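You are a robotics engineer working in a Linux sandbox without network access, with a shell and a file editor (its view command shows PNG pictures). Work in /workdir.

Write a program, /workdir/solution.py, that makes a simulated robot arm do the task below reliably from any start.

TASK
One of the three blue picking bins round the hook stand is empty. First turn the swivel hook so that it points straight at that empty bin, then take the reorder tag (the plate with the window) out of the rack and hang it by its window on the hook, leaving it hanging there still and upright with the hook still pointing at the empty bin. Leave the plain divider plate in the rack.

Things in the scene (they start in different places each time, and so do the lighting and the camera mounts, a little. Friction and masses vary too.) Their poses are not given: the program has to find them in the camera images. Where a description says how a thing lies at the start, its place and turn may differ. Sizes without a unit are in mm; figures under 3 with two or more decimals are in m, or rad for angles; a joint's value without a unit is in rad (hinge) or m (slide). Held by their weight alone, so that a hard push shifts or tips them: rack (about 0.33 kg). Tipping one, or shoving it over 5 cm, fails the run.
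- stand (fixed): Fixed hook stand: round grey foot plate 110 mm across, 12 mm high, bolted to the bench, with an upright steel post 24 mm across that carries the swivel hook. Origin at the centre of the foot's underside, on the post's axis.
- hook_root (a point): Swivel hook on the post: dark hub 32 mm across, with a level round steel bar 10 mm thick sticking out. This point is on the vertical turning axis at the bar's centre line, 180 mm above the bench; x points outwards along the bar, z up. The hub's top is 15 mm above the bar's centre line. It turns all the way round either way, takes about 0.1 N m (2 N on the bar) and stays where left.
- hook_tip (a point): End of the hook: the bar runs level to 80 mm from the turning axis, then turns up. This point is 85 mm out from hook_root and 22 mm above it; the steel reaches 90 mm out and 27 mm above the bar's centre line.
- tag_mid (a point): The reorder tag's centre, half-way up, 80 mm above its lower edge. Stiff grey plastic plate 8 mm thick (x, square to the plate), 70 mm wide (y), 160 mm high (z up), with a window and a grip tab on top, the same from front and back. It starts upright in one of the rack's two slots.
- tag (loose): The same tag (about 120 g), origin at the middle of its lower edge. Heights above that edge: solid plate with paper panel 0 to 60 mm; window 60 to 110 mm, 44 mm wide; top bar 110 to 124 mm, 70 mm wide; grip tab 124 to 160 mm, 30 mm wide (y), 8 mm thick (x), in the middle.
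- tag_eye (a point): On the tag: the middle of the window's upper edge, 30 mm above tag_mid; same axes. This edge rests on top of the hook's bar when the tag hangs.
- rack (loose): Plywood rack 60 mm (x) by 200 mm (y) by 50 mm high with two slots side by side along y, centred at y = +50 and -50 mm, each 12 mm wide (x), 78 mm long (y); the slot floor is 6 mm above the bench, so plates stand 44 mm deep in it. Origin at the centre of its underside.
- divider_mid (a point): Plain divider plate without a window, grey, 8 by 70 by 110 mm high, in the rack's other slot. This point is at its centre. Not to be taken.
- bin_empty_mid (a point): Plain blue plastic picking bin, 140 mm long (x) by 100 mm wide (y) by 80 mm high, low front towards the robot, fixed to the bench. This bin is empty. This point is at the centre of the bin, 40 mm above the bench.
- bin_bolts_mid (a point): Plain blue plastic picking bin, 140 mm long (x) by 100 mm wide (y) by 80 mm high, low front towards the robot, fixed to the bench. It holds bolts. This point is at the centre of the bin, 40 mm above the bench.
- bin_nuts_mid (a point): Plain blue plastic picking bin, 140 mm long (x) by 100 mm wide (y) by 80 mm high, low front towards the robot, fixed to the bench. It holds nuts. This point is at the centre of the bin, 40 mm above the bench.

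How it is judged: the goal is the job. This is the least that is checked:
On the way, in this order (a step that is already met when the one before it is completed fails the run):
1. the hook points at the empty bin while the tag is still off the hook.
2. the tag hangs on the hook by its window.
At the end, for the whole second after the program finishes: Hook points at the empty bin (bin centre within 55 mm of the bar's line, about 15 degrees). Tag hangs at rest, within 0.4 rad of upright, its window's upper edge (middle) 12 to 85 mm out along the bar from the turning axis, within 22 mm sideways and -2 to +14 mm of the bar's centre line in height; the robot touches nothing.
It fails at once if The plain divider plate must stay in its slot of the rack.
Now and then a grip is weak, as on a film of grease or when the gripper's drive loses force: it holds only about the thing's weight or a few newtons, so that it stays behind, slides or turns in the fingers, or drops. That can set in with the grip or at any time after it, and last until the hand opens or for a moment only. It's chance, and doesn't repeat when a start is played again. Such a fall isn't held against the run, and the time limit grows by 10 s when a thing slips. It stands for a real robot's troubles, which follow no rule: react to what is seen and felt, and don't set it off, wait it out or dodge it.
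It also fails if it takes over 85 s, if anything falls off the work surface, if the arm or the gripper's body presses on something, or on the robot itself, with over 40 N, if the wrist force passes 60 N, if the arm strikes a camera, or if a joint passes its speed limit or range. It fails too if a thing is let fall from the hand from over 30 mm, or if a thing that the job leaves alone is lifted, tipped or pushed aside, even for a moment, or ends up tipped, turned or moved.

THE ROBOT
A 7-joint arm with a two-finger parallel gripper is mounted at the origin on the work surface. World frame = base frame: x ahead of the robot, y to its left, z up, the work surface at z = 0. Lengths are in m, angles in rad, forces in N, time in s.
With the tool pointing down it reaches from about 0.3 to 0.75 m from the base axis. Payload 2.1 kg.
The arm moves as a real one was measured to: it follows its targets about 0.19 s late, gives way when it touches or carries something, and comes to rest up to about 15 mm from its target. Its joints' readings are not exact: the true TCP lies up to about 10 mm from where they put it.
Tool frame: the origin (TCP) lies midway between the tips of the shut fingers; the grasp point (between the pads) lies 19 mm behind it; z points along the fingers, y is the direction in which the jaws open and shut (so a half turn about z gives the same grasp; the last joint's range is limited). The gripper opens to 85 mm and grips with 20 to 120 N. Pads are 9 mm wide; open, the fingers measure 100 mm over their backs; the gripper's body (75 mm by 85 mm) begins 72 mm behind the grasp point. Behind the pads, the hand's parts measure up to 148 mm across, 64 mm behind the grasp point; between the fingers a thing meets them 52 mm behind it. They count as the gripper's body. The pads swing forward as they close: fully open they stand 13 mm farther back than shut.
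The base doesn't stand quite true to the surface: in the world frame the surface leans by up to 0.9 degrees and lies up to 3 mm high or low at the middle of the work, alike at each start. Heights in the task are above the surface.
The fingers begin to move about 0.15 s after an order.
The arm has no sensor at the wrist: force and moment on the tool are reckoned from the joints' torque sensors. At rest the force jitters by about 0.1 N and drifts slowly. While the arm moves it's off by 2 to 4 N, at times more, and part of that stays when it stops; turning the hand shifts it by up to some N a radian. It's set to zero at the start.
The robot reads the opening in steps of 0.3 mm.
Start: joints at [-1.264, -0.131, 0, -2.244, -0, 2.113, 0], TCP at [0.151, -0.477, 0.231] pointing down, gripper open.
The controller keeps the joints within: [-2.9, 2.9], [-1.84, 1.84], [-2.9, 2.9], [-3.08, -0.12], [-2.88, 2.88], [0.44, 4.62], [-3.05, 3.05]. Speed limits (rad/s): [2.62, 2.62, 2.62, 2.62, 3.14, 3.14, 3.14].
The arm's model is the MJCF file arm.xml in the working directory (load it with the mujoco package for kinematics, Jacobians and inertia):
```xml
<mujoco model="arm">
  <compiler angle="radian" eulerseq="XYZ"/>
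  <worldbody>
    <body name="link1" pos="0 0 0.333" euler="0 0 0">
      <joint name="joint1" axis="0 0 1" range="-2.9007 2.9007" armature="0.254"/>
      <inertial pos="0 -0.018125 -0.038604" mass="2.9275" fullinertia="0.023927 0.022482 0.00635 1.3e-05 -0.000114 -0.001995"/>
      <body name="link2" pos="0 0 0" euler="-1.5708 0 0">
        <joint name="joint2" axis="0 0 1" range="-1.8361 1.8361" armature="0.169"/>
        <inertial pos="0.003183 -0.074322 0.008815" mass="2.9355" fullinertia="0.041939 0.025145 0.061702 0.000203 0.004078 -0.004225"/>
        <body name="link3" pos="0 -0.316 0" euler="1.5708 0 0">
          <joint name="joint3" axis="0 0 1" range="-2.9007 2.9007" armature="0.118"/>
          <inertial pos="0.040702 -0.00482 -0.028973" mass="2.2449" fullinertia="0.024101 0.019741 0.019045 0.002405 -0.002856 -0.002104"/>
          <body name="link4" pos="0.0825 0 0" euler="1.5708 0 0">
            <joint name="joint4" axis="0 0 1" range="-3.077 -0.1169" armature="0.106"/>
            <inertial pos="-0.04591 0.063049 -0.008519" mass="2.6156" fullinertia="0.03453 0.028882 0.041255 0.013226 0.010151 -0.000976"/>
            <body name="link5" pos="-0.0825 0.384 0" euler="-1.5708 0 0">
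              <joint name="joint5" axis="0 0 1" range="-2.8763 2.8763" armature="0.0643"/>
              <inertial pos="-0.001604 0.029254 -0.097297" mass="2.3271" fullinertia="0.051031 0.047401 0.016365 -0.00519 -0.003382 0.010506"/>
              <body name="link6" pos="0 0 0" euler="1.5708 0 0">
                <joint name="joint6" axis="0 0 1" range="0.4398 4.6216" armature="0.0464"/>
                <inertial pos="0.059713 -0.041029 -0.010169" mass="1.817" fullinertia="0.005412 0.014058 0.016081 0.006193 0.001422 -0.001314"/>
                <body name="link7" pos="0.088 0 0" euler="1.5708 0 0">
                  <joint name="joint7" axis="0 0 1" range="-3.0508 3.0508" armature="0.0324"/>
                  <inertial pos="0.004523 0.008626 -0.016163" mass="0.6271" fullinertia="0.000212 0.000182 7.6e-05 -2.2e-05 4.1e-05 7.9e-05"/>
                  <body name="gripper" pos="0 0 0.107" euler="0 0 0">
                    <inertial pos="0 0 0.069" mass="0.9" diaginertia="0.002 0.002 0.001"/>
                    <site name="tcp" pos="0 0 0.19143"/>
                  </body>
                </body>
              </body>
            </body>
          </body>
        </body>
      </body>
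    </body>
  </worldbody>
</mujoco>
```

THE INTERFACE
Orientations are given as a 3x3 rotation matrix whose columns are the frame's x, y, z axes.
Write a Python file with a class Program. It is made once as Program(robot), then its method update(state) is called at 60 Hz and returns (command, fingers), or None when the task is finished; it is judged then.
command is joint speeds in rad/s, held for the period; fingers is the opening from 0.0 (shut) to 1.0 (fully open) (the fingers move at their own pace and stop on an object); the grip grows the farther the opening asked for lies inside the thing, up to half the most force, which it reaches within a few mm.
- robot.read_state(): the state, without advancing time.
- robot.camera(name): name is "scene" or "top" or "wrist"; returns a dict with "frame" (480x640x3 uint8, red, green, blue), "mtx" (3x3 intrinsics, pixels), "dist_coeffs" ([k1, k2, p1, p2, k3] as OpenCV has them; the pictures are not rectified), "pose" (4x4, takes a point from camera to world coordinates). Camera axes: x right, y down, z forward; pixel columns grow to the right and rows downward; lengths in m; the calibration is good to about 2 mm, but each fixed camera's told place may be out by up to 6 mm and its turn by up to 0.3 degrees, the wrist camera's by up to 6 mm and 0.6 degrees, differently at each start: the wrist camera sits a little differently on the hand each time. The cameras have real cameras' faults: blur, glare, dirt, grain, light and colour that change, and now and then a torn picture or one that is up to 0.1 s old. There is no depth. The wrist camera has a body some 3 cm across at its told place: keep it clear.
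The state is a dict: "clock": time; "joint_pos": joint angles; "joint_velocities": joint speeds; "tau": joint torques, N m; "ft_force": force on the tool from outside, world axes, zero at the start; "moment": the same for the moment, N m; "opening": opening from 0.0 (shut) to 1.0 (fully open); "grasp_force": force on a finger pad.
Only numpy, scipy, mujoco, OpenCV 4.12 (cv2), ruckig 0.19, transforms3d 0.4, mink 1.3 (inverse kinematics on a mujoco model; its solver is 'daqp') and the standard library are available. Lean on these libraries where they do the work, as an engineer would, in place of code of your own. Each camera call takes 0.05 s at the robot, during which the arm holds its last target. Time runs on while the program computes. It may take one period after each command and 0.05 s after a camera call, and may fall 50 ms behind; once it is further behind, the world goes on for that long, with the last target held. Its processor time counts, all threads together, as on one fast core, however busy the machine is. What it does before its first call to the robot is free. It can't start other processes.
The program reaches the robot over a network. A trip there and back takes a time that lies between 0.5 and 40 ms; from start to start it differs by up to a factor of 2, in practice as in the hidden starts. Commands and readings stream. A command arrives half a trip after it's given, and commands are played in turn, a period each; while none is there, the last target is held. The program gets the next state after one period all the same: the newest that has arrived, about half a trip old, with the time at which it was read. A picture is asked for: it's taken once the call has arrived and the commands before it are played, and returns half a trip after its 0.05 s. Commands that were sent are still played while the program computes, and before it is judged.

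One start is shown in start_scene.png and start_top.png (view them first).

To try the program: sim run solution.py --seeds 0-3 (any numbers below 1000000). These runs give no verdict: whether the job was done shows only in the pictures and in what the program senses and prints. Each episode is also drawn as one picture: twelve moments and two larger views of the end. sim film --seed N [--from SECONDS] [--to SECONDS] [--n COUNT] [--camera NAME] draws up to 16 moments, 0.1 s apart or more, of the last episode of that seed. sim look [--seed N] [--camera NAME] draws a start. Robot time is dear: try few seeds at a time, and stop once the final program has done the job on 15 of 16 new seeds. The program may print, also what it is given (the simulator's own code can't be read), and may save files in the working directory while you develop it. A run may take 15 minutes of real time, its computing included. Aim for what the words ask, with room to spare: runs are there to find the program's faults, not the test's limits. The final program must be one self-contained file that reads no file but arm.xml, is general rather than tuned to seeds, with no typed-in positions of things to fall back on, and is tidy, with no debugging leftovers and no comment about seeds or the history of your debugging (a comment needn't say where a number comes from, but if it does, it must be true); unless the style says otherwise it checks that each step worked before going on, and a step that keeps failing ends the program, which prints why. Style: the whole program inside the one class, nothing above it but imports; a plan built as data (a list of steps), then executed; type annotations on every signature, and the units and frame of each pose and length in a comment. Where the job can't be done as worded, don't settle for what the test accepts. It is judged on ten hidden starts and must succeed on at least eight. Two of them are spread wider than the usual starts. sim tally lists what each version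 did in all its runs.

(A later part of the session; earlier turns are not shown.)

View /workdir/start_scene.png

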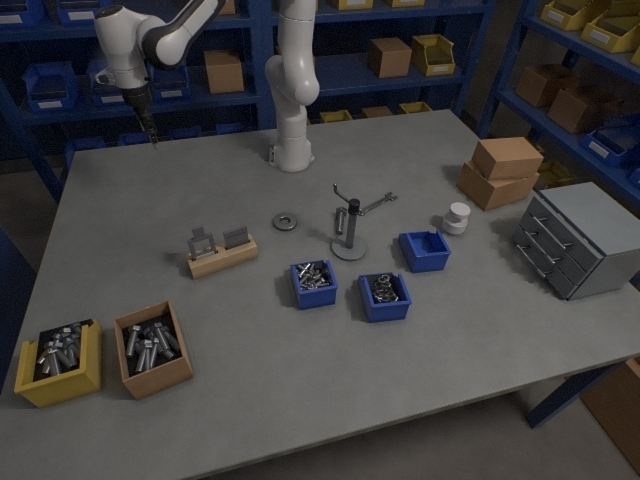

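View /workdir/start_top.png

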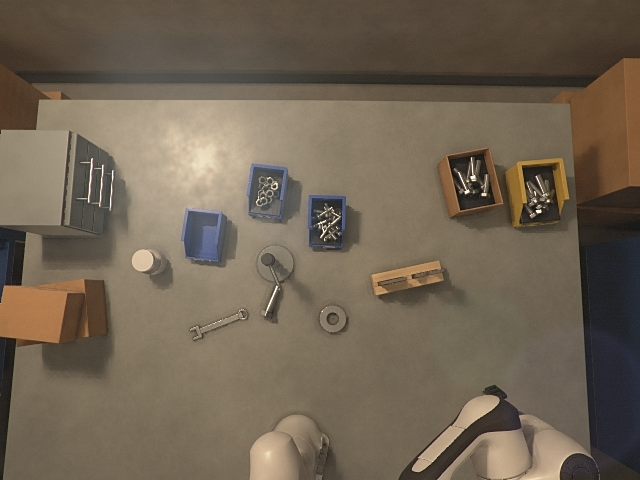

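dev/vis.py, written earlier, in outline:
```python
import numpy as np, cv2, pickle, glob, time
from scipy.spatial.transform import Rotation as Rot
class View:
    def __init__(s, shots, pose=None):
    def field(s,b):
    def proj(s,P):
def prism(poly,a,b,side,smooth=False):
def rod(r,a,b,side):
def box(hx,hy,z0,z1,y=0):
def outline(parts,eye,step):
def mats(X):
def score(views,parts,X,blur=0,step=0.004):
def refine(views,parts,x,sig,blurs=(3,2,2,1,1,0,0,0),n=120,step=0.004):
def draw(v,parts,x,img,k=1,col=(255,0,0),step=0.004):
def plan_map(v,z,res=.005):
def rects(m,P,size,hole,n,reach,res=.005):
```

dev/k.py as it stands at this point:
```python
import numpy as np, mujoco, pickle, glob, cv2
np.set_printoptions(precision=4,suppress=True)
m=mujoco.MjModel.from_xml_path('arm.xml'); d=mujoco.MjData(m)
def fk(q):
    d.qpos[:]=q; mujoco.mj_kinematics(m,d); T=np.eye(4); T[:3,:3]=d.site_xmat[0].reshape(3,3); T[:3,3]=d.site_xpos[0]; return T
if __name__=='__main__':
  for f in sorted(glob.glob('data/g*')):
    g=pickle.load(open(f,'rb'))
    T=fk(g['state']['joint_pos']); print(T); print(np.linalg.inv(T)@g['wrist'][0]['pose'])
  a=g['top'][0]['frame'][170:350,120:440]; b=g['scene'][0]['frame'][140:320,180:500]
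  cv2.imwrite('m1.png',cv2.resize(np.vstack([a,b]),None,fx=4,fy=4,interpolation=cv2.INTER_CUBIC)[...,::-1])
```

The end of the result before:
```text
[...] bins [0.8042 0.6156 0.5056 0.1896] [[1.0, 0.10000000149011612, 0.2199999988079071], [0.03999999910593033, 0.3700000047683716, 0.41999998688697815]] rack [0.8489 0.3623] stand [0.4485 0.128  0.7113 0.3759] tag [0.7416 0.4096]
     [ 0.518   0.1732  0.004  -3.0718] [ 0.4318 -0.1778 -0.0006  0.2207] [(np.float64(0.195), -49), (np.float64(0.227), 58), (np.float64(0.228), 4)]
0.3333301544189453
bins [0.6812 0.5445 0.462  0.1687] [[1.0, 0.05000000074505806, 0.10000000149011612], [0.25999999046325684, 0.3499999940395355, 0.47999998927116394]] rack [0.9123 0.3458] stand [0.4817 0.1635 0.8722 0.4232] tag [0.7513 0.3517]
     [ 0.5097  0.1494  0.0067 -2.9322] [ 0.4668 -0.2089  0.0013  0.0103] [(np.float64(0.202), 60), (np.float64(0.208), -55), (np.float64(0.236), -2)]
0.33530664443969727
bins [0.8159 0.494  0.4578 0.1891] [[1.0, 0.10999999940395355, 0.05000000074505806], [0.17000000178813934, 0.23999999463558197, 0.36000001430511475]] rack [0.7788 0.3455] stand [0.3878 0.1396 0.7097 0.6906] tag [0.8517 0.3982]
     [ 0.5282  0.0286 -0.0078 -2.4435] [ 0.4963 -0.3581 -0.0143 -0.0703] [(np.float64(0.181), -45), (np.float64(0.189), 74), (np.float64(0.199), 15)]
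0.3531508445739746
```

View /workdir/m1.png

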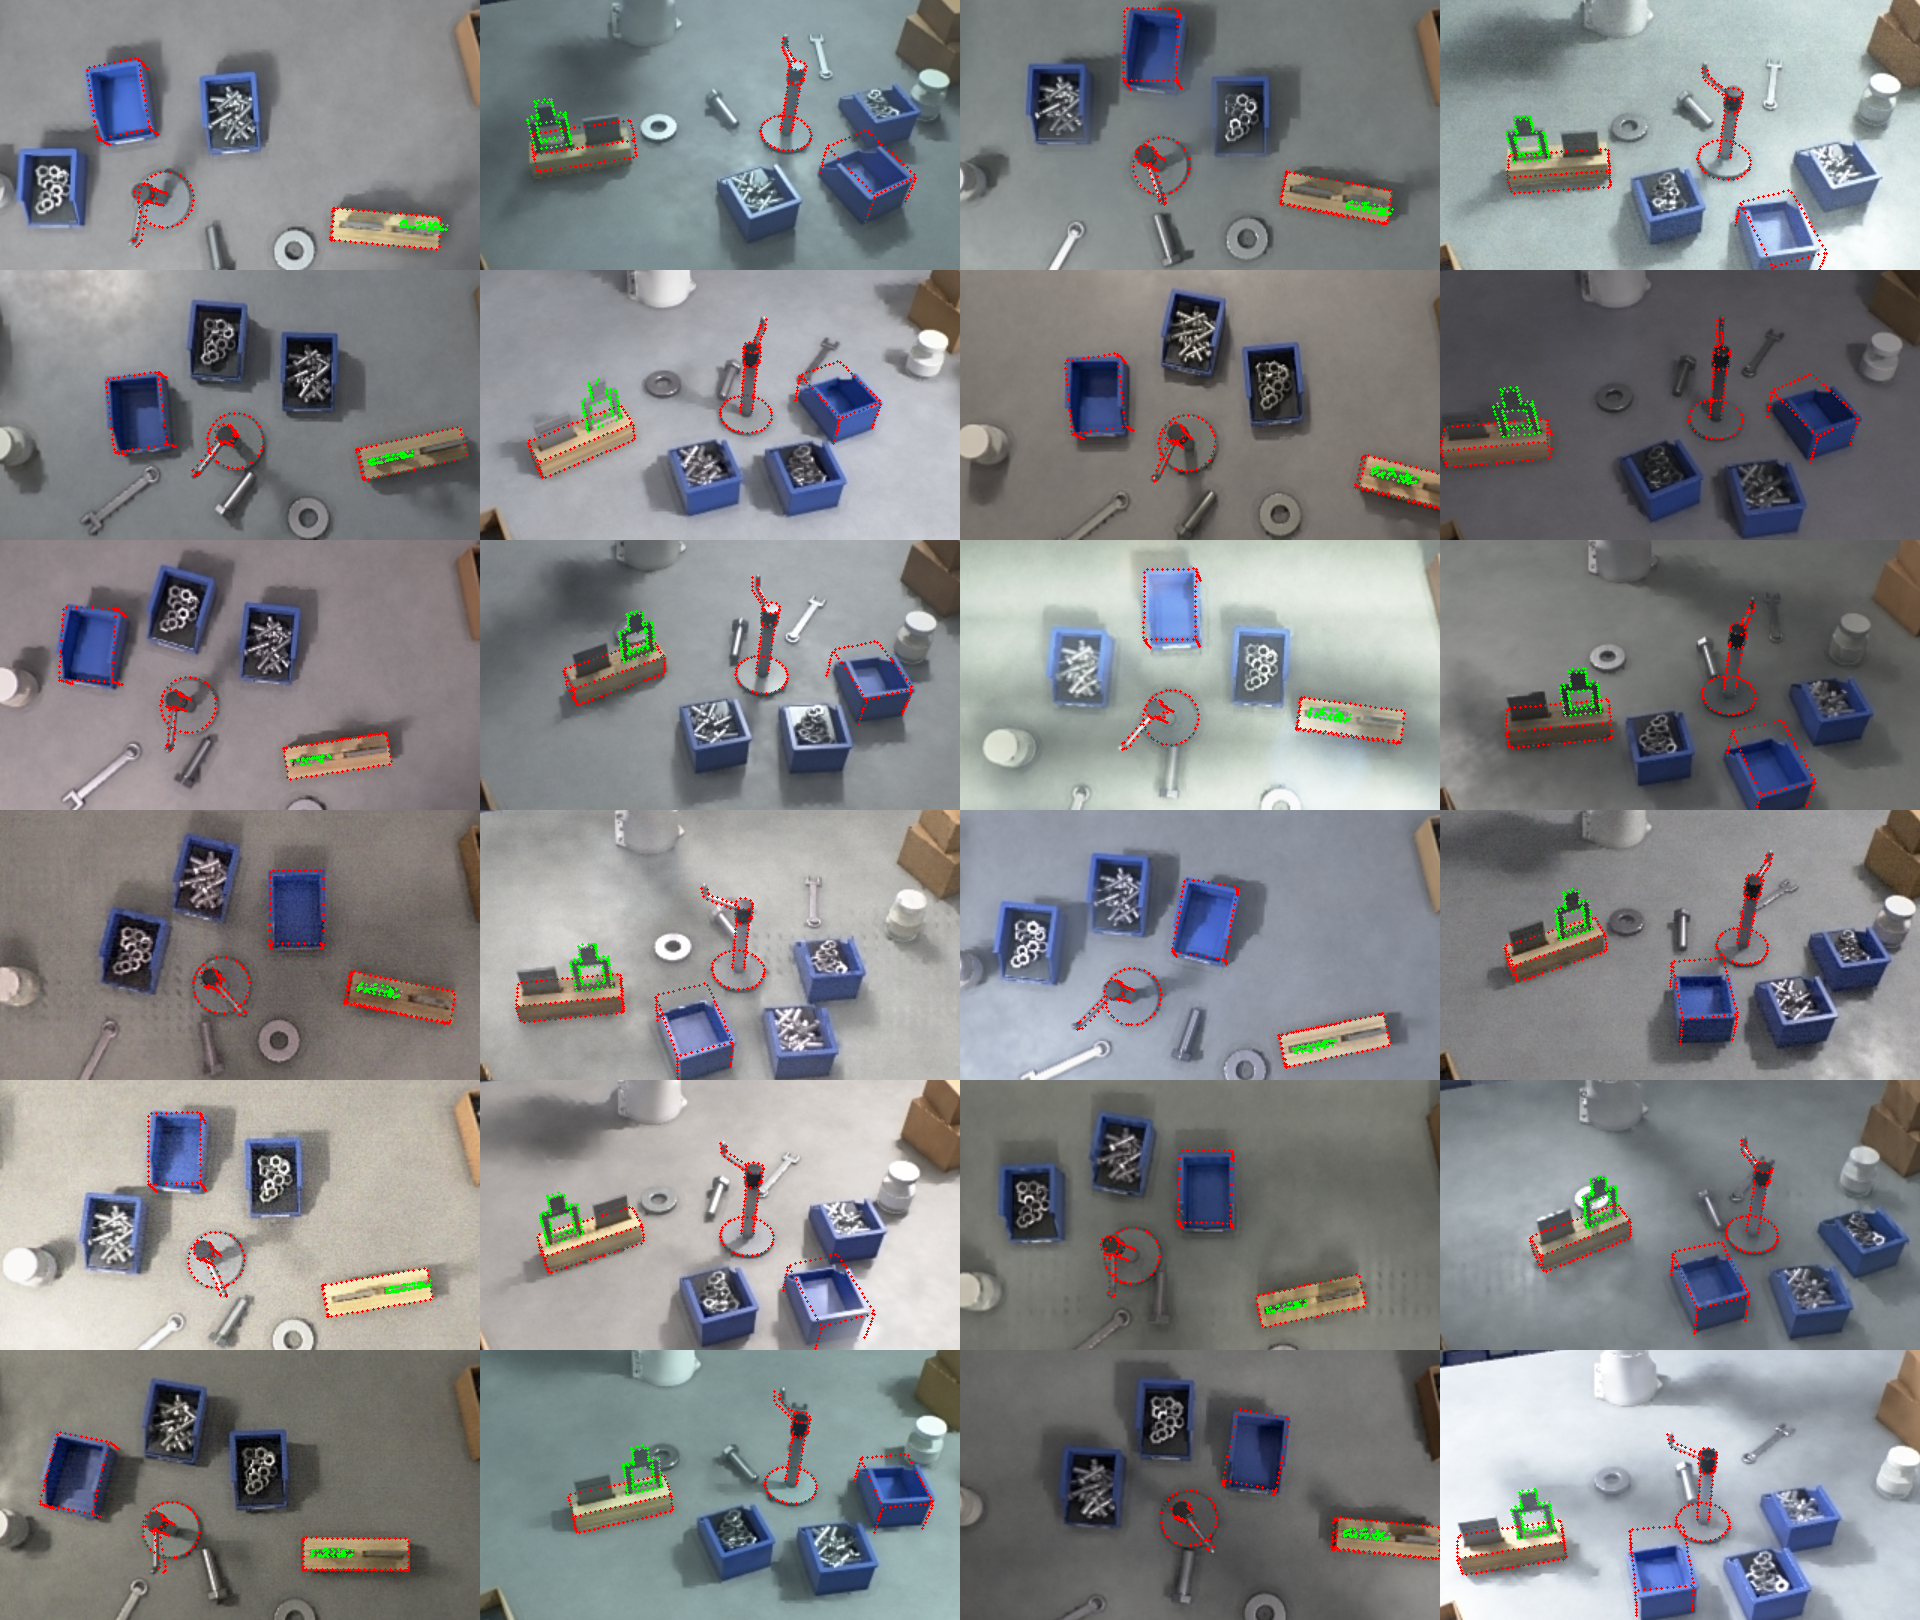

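```bash
cd /workdir; (sed '/^if __name__/,$d' dev/vis.py; cat <<'E'
import mujoco, mink, ruckig
class Program:
    def __init__(s, robot):
        s.r=robot; s.m=mujoco.MjModel.from_xml_path('arm.xml'); s.cfg=mink.Configuration(s.m); s.d=mujoco.MjData(s.m)
        s.task=mink.FrameTask('tcp','site',1.,0.3,lm_damping=1e-3); s.post=mink.PostureTask(s.m,cost=np.array([0,0,.02,0,0,0,0])+1e-4)
        s.lim=[mink.ConfigurationLimit(s.m)]
        s.gen=s.run(); s.log=[]; s.shots={}; s.f=1.
    def update(s,st):
        s.st=st
        try: c=next(s.gen)
        except StopIteration:
            pickle.dump((s.log,s.shots),open(s.name,'wb')); print(s.name); return None
        s.log.append((st,s.q.copy(),s.goal.copy()))
        return c,s.f
    def T(s,x):
        T=np.eye(4);T[:3,:3]=mats(x[None])[0]@np.diag([1,-1,-1]);T[:3,3]=x[:3];return T
    def step(s,x):
        s.goal=x; s.task.set_target(mink.SE3.from_matrix(s.T(x)))
        for _ in range(2): s.cfg.integrate_inplace(mink.solve_ik(s.cfg,[s.task,s.post],1.,'daqp',1e-6,limits=s.lim),1.)
        v=np.clip((s.cfg.q-s.q)*60,-2,2); s.q=s.q+v/60; return v
    def move(s,x,v=.35,wait=1.):
        i=ruckig.InputParameter(6);i.current_position=list(s.goal);i.target_position=list(x)
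        i.max_velocity=[v]*3+[1.2]*3;i.max_acceleration=[.8]*3+[3]*3;i.max_jerk=[5]*3+[20]*3;i.synchronization=ruckig.Synchronization.Phase
        tr=ruckig.Trajectory(6);ruckig.Ruckig(6).calculate(i,tr)
        for t in np.arange(1/60,tr.duration+wait,1/60): yield s.step(np.array(tr.at_time(min(t,tr.duration))[0]))
    def snap(s,k,names=('wrist',)):
        for n in names: s.shots[k,n]=[s.r.camera(n) for _ in range(3)]
        s.shots[k,'st']=s.st
    def run(s):
        s.q=np.array(s.st['joint_pos']);s.cfg.update(s.q);s.post.set_target(s.q)
        T=s.cfg.get_transform_frame_to_world('tcp','site').as_matrix();s.goal=np.r_[T[:3,3],np.arctan2(T[1,0],T[0,0]),0,0]
        s.snap('start',('top','scene','wrist'));s.name='data/e_%06d.pkl'%(int(abs(s.shots['start','top'][0]['pose'][0,3])*1e8)%1000000)
        r=coarse(View(s.shots['start','top']),View(s.shots['start','scene']));s.shots['coarse']=r
        st=r['stand'];th=np.arctan2(*(r['empty']-st)[1::-1]);u=np.array([np.cos(th),np.sin(th)]);yaw=th-np.pi/2;ex=np.array([np.cos(yaw),np.sin(yaw)])
        yield from s.move(s.goal+[0,0,.05,0,0,0],wait=0)
        for k,o in enumerate((-.07,.07)):
            yield from s.move(np.r_[st[:2]+o*u+.02*ex,.26,yaw,0,0]);s.snap(f'stand{k}')
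        tg=r['tag'];u=np.array([np.cos(tg[3]),np.sin(tg[3])]);yaw=tg[3]-np.pi/2;ex=np.array([np.cos(yaw),np.sin(yaw)])
        for k,(o,z) in enumerate(((.1,.26),(-.1,.21),(0,.19))):
            yield from s.move(np.r_[tg[:2]+o*u+(.02*ex if o else 0),z,yaw,0,0]);s.snap(f'tag{k}')
        for k,dx in enumerate(([.002,0,0],[.002,0,0],[0,.003,0],[0,0,.003])):
            yield from s.move(s.goal+np.r_[dx,0,0,0],wait=.6)
E
) > dev/explore.py; sim run dev/explore.py --seeds 0-1; ls pics
```

```text
seed 0: ran (18.82 s, 0.23 s of it while the program computed)
  peaks (forces smoothed over 0.04 s; joint_speed as a share of its limit): {'wrist_N': 1.74, 'joint_speed': 0.46}
  printed:
    data/e_528266.pkl
seed 1: ran (19.32 s, 0.24 s of it while the program computed)
  peaks (forces smoothed over 0.04 s; joint_speed as a share of its limit): {'wrist_N': 1.6, 'joint_speed': 0.44}
  printed:
    data/e_791180.pkl
seed 0 drawn, picture: /workdir/pics/film_14_0.png
seed 1 drawn, picture: /workdir/pics/film_14_1.png
2 run
film_14_0.png
film_14_1.png
look_1.png
look_2.png
look_3.png
look_4.png
look_5.png
look_6.png
look_7.png
look_8.png
look_9.png
```

```bash
cd /workdir; cat > dev/a1.py <<'E'
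import sys; sys.path.insert(0,'dev')
from vis import *; from k import fk
rows=[]
for f in sorted(glob.glob('data/e_*')):
    log,sh=pickle.load(open(f,'rb'))
    t=[sh[k,'wrist'][-1]['frame'] for k in ('stand0','stand1','tag0','tag1','tag2')]+[sh['start','wrist'][0]['frame']]
    rows+=[np.hstack(t[:3]),np.hstack(t[3:])]
    if len(rows)==2:
      for st,q,g in log[::12]:
        print('%.2f'%st['clock'],(g[:3]*1000).round(0),((fk(st['joint_pos'])-fk(q))[:3,3]*1000).round(1),((st['joint_pos']-q)*1000).round(1),st['ft_force'].round(1))
    for k in ('stand0','stand1','tag0','tag1','tag2'):
        print((np.linalg.inv(fk(sh[k,'st']['joint_pos']))@sh[k,'wrist'][-1]['pose'])[:3,3])
cv2.imwrite('m1.png',np.vstack(rows)[...,::-1])
E
python3 dev/a1.py; python3 -c "import matplotlib"
```

View /workdir/m1.png

```text
0.00 [ 151. -476.  231.] [-0.  0. -0.] [-0.   0.8 -0.   1.1  0.  -1.3 -0. ] [0. 0. 0.]
0.92 [ 151. -476.  239.] [-0.  -0.  -8.3] [  0.    9.   -0.  -12.1  -0.   20.1  -0. ] [0.1 0.1 0.1]
1.12 [ 151. -476.  266.] [  0.4  -1.3 -32.8] [ -0.   31.2  -0.  -53.3   0.   86.   -0. ] [-0.2  0.3 -1.8]
1.32 [ 151. -476.  281.] [  1.   -3.2 -25.6] [  0.   25.9   0.  -39.8   0.   69.   -0.1] [-0.3  0.  -0.6]
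1.52 [ 152. -474.  281.] [-0.  -5.6 -5.3] [-3.4  9.3 -0.  -6.6 -0.  28.  -4.3] [ 0.   0.8 -0.4]
1.72 [ 167. -450.  280.] [-14.2 -28.3  -2.5] [-46.1  60.6  -0.   54.6   0.   15.6 -58.7] [-0.6  0.2 -1. ]
1.92 [ 200. -394.  278.] [-32.8 -67.3  -3.5] [-122.   153.5    0.1  142.7    0.     9.7 -149.8] [-0.6 -1.3 -1.4]
2.12 [ 241. -324.  275.] [-35.6 -85.8  -2.7] [-179.5  184.8    5.3  161.6    0.    12.  -213.1] [-1.9 -1.  -2.2]
2.32 [ 283. -254.  272.] [-30.  -81.5   0.9] [-206.8  140.5   15.9  119.3   -0.    10.8 -237.6] [-0.6  0.1 -0.5]
2.52 [ 324. -184.  270.] [-31.1 -76.    2.5] [-225.    65.8   19.7   57.8   -0.     4.5 -254.4] [ 0.3 -1.1 -1.3]
2.72 [ 366. -114.  267.] [-35.8 -72.7   2.3] [-227.8  -13.1   19.7   -3.6   -0.   -11.6 -256.8] [-0.4 -0.2 -2.2]
2.92 [408. -44. 264.] [-45.1 -69.2   2.2] [-210.4  -95.2   19.7  -69.2   -0.   -33.2 -239.5] [ 1.  -0.2 -1.1]
3.12 [446.  20. 262.] [-49.7 -63.5   3. ] [-170.1 -155.4   19.7 -128.2    0.   -27.7 -196.8] [ 1.5 -0.4 -1.9]
3.32 [468.  57. 260.] [-36.6 -37.7   2.4] [ -93.7 -125.1   19.7 -113.4   -0.   -11.9 -109.1] [ 0.4  0.1 -0.3]
3.52 [473.  65. 260.] [-17.3  -7.4  -2.5] [-28.9 -43.8  19.7 -48.1  -0.   -7.1 -30.4] [-0.4  1.4 -0.5]
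3.72 [473.  65. 260.] [-7.7  0.5 -5.6] [-14.3  -3.4  18.8 -14.2  -0.   -7.1  -8.5] [-0.3  0.4 -1.9]
3.92 [473.  65. 260.] [-5.7 -1.7 -4.6] [-14.3  -1.   13.2  -9.7  -0.   -7.1  -8.5] [-0.4  0.2 -1.8]
4.12 [473.  65. 260.] [-5.5 -2.  -4.3] [-14.3  -1.   12.5  -9.   -0.   -7.1  -8.4] [-0.6  0.4 -1.7]
4.32 [473.  65. 260.] [-5.4 -2.  -4.3] [-14.4  -1.   12.5  -9.   -0.   -7.1  -8.5] [-0.5  0.6 -1.7]
4.52 [473.  65. 260.] [-5.4 -2.  -4.3] [-14.3  -1.   12.5  -9.   -0.   -7.1  -8.5] [-0.6  0.5 -1.8]
4.88 [479.  65. 260.] [-12.   -2.4  -4.3] [-13.4 -21.1  12.5 -29.7  -0.   -6.4  -7.5] [-0.6  0.5 -1.8]
5.08 [514.  68. 260.] [-42.5  -4.2  -2.1] [  -8.8 -118.2   12.4 -131.    -0.     2.8   -2.9] [-1.4 -0.6 -1.6]
5.28 [568.  72. 260.] [-67.8  -4.8   2.9] [  -2.9 -208.1   10.6 -238.5    0.    34.5    3. ] [-1.6 -1.1 -0.5]
5.47 [605.  74. 260.] [-51.7  -2.4   3.5] [   0.6 -176.4    6.5 -222.1    0.    67.1    6.4] [ 0.5 -0.5 -0. ]
5.67 [612.  75. 260.] [-17.4   0.4  -4.1] [   1.2  -64.4    3.  -100.8    0.    52.5    7.1] [ 1.8 -0.8 -0.8]
5.88 [612.  75. 260.] [-2.3  1.8 -8.7] [  1.2  -8.2   2.2 -35.4   0.   35.2   7.1] [ 1.5 -0.  -1.4]
6.08 [612.  75. 260.] [-0.7  2.  -6. ] [  1.2  -4.4   2.2 -23.2   0.   26.3   7.1] [ 1.3  0.1 -1.8]
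6.28 [612.  75. 260.] [-0.4  2.1 -5. ] [  1.2  -4.4   2.2 -20.6   0.   24.    7.1] [ 1.5  0.2 -2.2]
6.47 [612.  75. 260.] [-0.5  2.  -5. ] [  1.2  -4.4   2.2 -20.6   0.   23.8   7.1] [ 1.5  0.4 -2.1]
6.67 [612.  75. 260.] [-0.5  2.  -5. ] [  1.2  -4.4   2.2 -20.6   0.   23.7   7.1] [ 1.5  0.2 -2.1]
7.03 [611.  68. 260.] [ 0.4  8.6 -5. ] [ 11.7   0.6   2.1 -13.8   0.   21.9  13.4] [ 1.6  0.1 -2.2]
7.23 [607.  33. 260.] [ 5.3 38.4 -5.1] [61.3 23.4  0.4 17.1  0.  13.1 47.8] [ 2.2  2.9 -1.8]
7.43 [599. -31. 260.] [15.1 68.7 -5.7] [116.   47.4  -2.9  48.1   0.    3.7  85.9] [ 2.9  0.9 -1.7]
7.63 [ 590. -101.  260.] [19.1 71.  -6.6] [128.6  39.5  -8.2  36.    0.    2.6  91.3] [ 3.1  1.8 -1.7]
7.83 [ 581. -171.  260.] [16.8 64.7 -5.6] [121.2   9.3 -10.9  -1.8   0.   10.   84. ] [3.4 0.1 0. ]
8.03 [ 572. -241.  260.] [ 9.5 65.6 -5.2] [117.3 -38.  -11.4 -65.3   0.   27.   79.5] [ 3.4  0.1 -0.7]
8.23 [ 565. -300.  260.] [ 2.7 58.6 -2. ] [  97.6  -80.5  -11.5 -119.5    0.    49.1   65.5] [ 2.1 -1.3  0.4]
8.43 [ 561. -329.  260.] [-3.2 29.3 -1.7] [  48.8  -67.1  -11.5 -102.9    0.    48.8   35.4] [ 2.2 -2.2  0.1]
8.63 [ 561. -332.  260.] [-5.4  2.5 -4.2] [ 10.4 -27.6 -11.5 -53.    0.   36.1  13.3] [ 3.  -2.1 -1.2]
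8.83 [ 561. -332.  260.] [-2.7 -0.8 -4.9] [  6.8 -12.6 -10.  -32.9   0.   29.3  11.6] [ 2.9 -1.  -0.9]
9.03 [ 561. -332.  260.] [-1.7  0.1 -3.8] [  6.8 -11.9  -8.2 -29.2   0.   26.4  11.6] [ 2.6 -1.7 -0.8]
9.23 [ 561. -332.  260.] [-1.7  0.  -3.5] [  6.8 -12.   -8.1 -28.5   0.   25.8  11.6] [ 2.4 -1.7 -1. ]
9.43 [ 561. -332.  260.] [-1.7  0.  -3.5] [  6.8 -12.   -8.1 -28.5   0.   25.7  11.6] [ 2.5 -1.8 -1. ]
9.79 [ 561. -332.  260.] [-1.6  0.  -3.5] [  6.8 -11.7  -8.1 -28.    0.   25.5  11.6] [ 2.4 -1.7 -1. ]
9.99 [ 548. -330.  257.] [10.7 -2.3 -0.4] [13.5 25.6 -8.1 33.6  0.   1.2 18.3] [ 2.4 -1.8 -0.9]
10.19 [ 505. -322.  246.] [48.2 -9.   6.3] [ 36.5 141.2  -8.1 212.7   0.  -73.5  41.9] [ 5.5 -1.9  0.5]
10.39 [ 440. -309.  229.] [ 78.7 -17.3   9.8] [  58.9  236.3   -8.1  338.3    0.  -127.6   64.9] [ 5.2 -1.3 -1. ]
10.59 [ 387. -299.  216.] [ 69.6 -20.7   9.7] [  55.2  217.3   -8.1  292.7   -0.  -110.7   63.4] [ 4.5 -1.4 -0.2]
10.79 [ 366. -295.  210.] [ 31.5 -12.2   4.6] [ 28.5 118.9  -8.1 152.4   0.  -70.5  38.2] [ 2.4 -1.8  0.2]
10.99 [ 364. -295.  210.] [ 4.  -1.  -0.3] [ 11.3  35.9  -8.1  44.3  -0.  -39.2  19.8] [ 3.4 -0.9 -1.4]
11.19 [ 364. -295.  210.] [-0.5  2.5 -1.5] [ 11.   16.5  -8.1  19.2   0.  -28.4  18.5] [ 3.4 -1.8 -1.5]
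11.39 [ 364. -295.  210.] [-0.4  2.4 -1.9] [ 11.   16.5  -8.1  17.9   0.  -26.1  18.2] [ 3.2 -2.  -1.5]
11.59 [ 364. -295.  210.] [-0.4  2.3 -1.9] [ 11.   16.5  -8.1  17.9  -0.  -25.9  18.2] [ 3.3 -1.8 -1.5]
11.79 [ 364. -295.  210.] [-0.3  2.3 -1.9] [ 11.   16.5  -8.1  17.9  -0.  -25.8  18.2] [ 3.4 -1.9 -1.9]
12.16 [ 365. -295.  210.] [-1.2  2.3 -1.8] [  9.9  14.4  -8.1  16.1  -0.  -26.2  17.1] [ 3.3 -1.7 -1.7]
12.36 [ 385. -295.  206.] [-20.    1.9   2.2] [-15.5 -35.3  -7.8 -26.8   0.  -31.1  -8.3] [ 2.8 -1.7 -1.6]
12.56 [ 428. -294.  198.] [-52.2   2.6   9.7] [ -54.1 -130.5   -3.9 -118.9   -0.   -22.8  -55.3] [ 1.2 -1.  -1.3]
12.76 [ 460. -294.  191.] [-48.6   5.4  11.2] [ -42.2 -134.9   -0.8 -131.2    0.    -7.6  -48.4] [ 2.7 -0.1  0.1]
12.96 [ 466. -294.  190.] [-18.6   7.    1.9] [ -8.5 -49.8   0.9 -55.3   0.   -4.7 -17. ] [ 4.2 -2.2 -0.1]
13.16 [ 466. -294.  190.] [-6.7  4.3 -4.9] [ -0.9  -4.8   0.9 -16.    0.   -4.7  -9.2] [ 3.7 -1.8 -0.1]
13.36 [ 466. -294.  190.] [-4.9  3.1 -3.9] [ -0.9  -2.    0.9 -10.3  -0.   -4.7  -9. ] [ 2.9 -1.6 -0.2]
13.56 [ 466. -294.  190.] [-4.5  2.8 -3.5] [-0.9 -2.   0.9 -9.3  0.  -4.7 -9. ] [ 2.3 -1.8 -0.3]
13.76 [ 466. -294.  190.] [-4.5  2.9 -3.5] [-0.9 -2.   0.9 -9.3 -0.  -4.7 -9. ] [ 2.6 -1.6 -0.5]
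13.96 [ 466. -294.  190.] [-4.5  2.9 -3.5] [-0.9 -2.   0.9 -9.3  0.  -4.7 -9. ] [ 2.3 -1.6 -0.3]
14.32 [ 468. -294.  190.] [-6.5  2.8 -3.4] [ -2.8  -6.8   0.9 -15.3   0.   -3.3 -10.8] [ 2.4 -1.5 -0.3]
14.52 [ 468. -294.  190.] [-5.9  2.4 -2.7] [ -2.8  -6.7   0.9 -13.8  -0.   -3.3 -10.3] [ 2.5 -1.8 -0.4]
14.72 [ 468. -294.  190.] [-5.7  2.4 -2.5] [ -2.8  -6.7   0.9 -13.3   0.   -3.3 -10.2] [ 2.6 -2.  -0.6]
14.92 [ 468. -294.  190.] [-5.7  2.3 -2.5] [ -2.8  -6.8   0.9 -13.3   0.   -3.3 -10.2] [ 2.6 -2.  -0.7]
15.12 [ 470. -294.  190.] [-7.6  2.3 -2.5] [ -4.7 -11.3   0.9 -19.1   0.   -2.  -11.9] [ 2.5 -1.9 -0.7]
15.32 [ 470. -294.  190.] [-7.1  2.  -1.8] [ -4.7 -11.5   0.9 -17.9   0.   -1.9 -11.5] [ 2.7 -2.2 -0.5]
15.52 [ 470. -294.  190.] [-6.8  1.8 -1.5] [ -4.7 -11.5   0.9 -17.2   0.   -1.9 -11.3] [ 2.3 -2.4 -0.8]
15.72 [ 470. -294.  190.] [-6.8  1.8 -1.6] [ -4.8 -11.4   0.9 -17.2   0.   -1.9 -11.3] [ 2.7 -2.1 -0.9]
15.92 [ 470. -292.  190.] [-6.8 -0.  -1.7] [ -7.6  -8.5   0.9 -13.6   0.   -2.8 -14.2] [ 2.6 -2.2 -0.8]
16.12 [ 470. -291.  190.] [-6.3 -0.4 -1.7] [ -7.7  -6.8   0.9 -11.4   0.   -3.2 -13.9] [ 2.5 -2.3 -0.8]
16.32 [ 470. -291.  190.] [-5.6  0.8 -1.7] [ -5.   -6.8   0.9 -11.4   0.   -3.2 -11.5] [ 2.3 -2.4 -0.4]
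16.52 [ 470. -291.  190.] [-5.5  0.9 -1.7] [ -4.9  -6.8   0.9 -11.4   0.   -3.2 -11.3] [ 2.2 -2.5 -0.3]
16.72 [ 470. -291.  190.] [-5.5  0.9 -2.1] [ -4.8  -6.2   0.9 -12.    0.   -2.1 -11.4] [ 2.3 -2.4 -0.3]
16.92 [ 470. -291.  193.] [-5.5  0.8 -4.6] [ -4.9  -3.2   0.9 -15.    0.    4.  -11.4] [ 2.4 -2.6 -0.5]
17.12 [ 470. -291.  193.] [-4.8  0.4 -3.8] [ -4.9  -3.2   0.9 -13.2   0.    4.  -11.3] [ 2.5 -2.4 -0.2]
17.32 [ 470. -291.  193.] [-4.7  0.3 -3.6] [ -4.9  -3.2   0.9 -12.8   0.    4.  -11.4] [ 2.5 -2.5 -0.5]
[-0.0763 -0.0025 -0.1716]
[-0.0763 -0.0025 -0.1716]
[-0.0762 -0.0025 -0.1716]
[-0.0763 -0.0025 -0.1716]
[-0.0763 -0.0025 -0.1716]
[-0.0762 -0.0025 -0.1716]
[-0.0762 -0.0025 -0.1716]
[-0.0763 -0.0025 -0.1716]
[-0.0763 -0.0025 -0.1716]
[-0.0763 -0.0025 -0.1716]
Traceback (most recent call last):
  File "<string>", line 1, in <module>
    import matplotlib
ModuleNotFoundError: No module named 'matplotlib'
```

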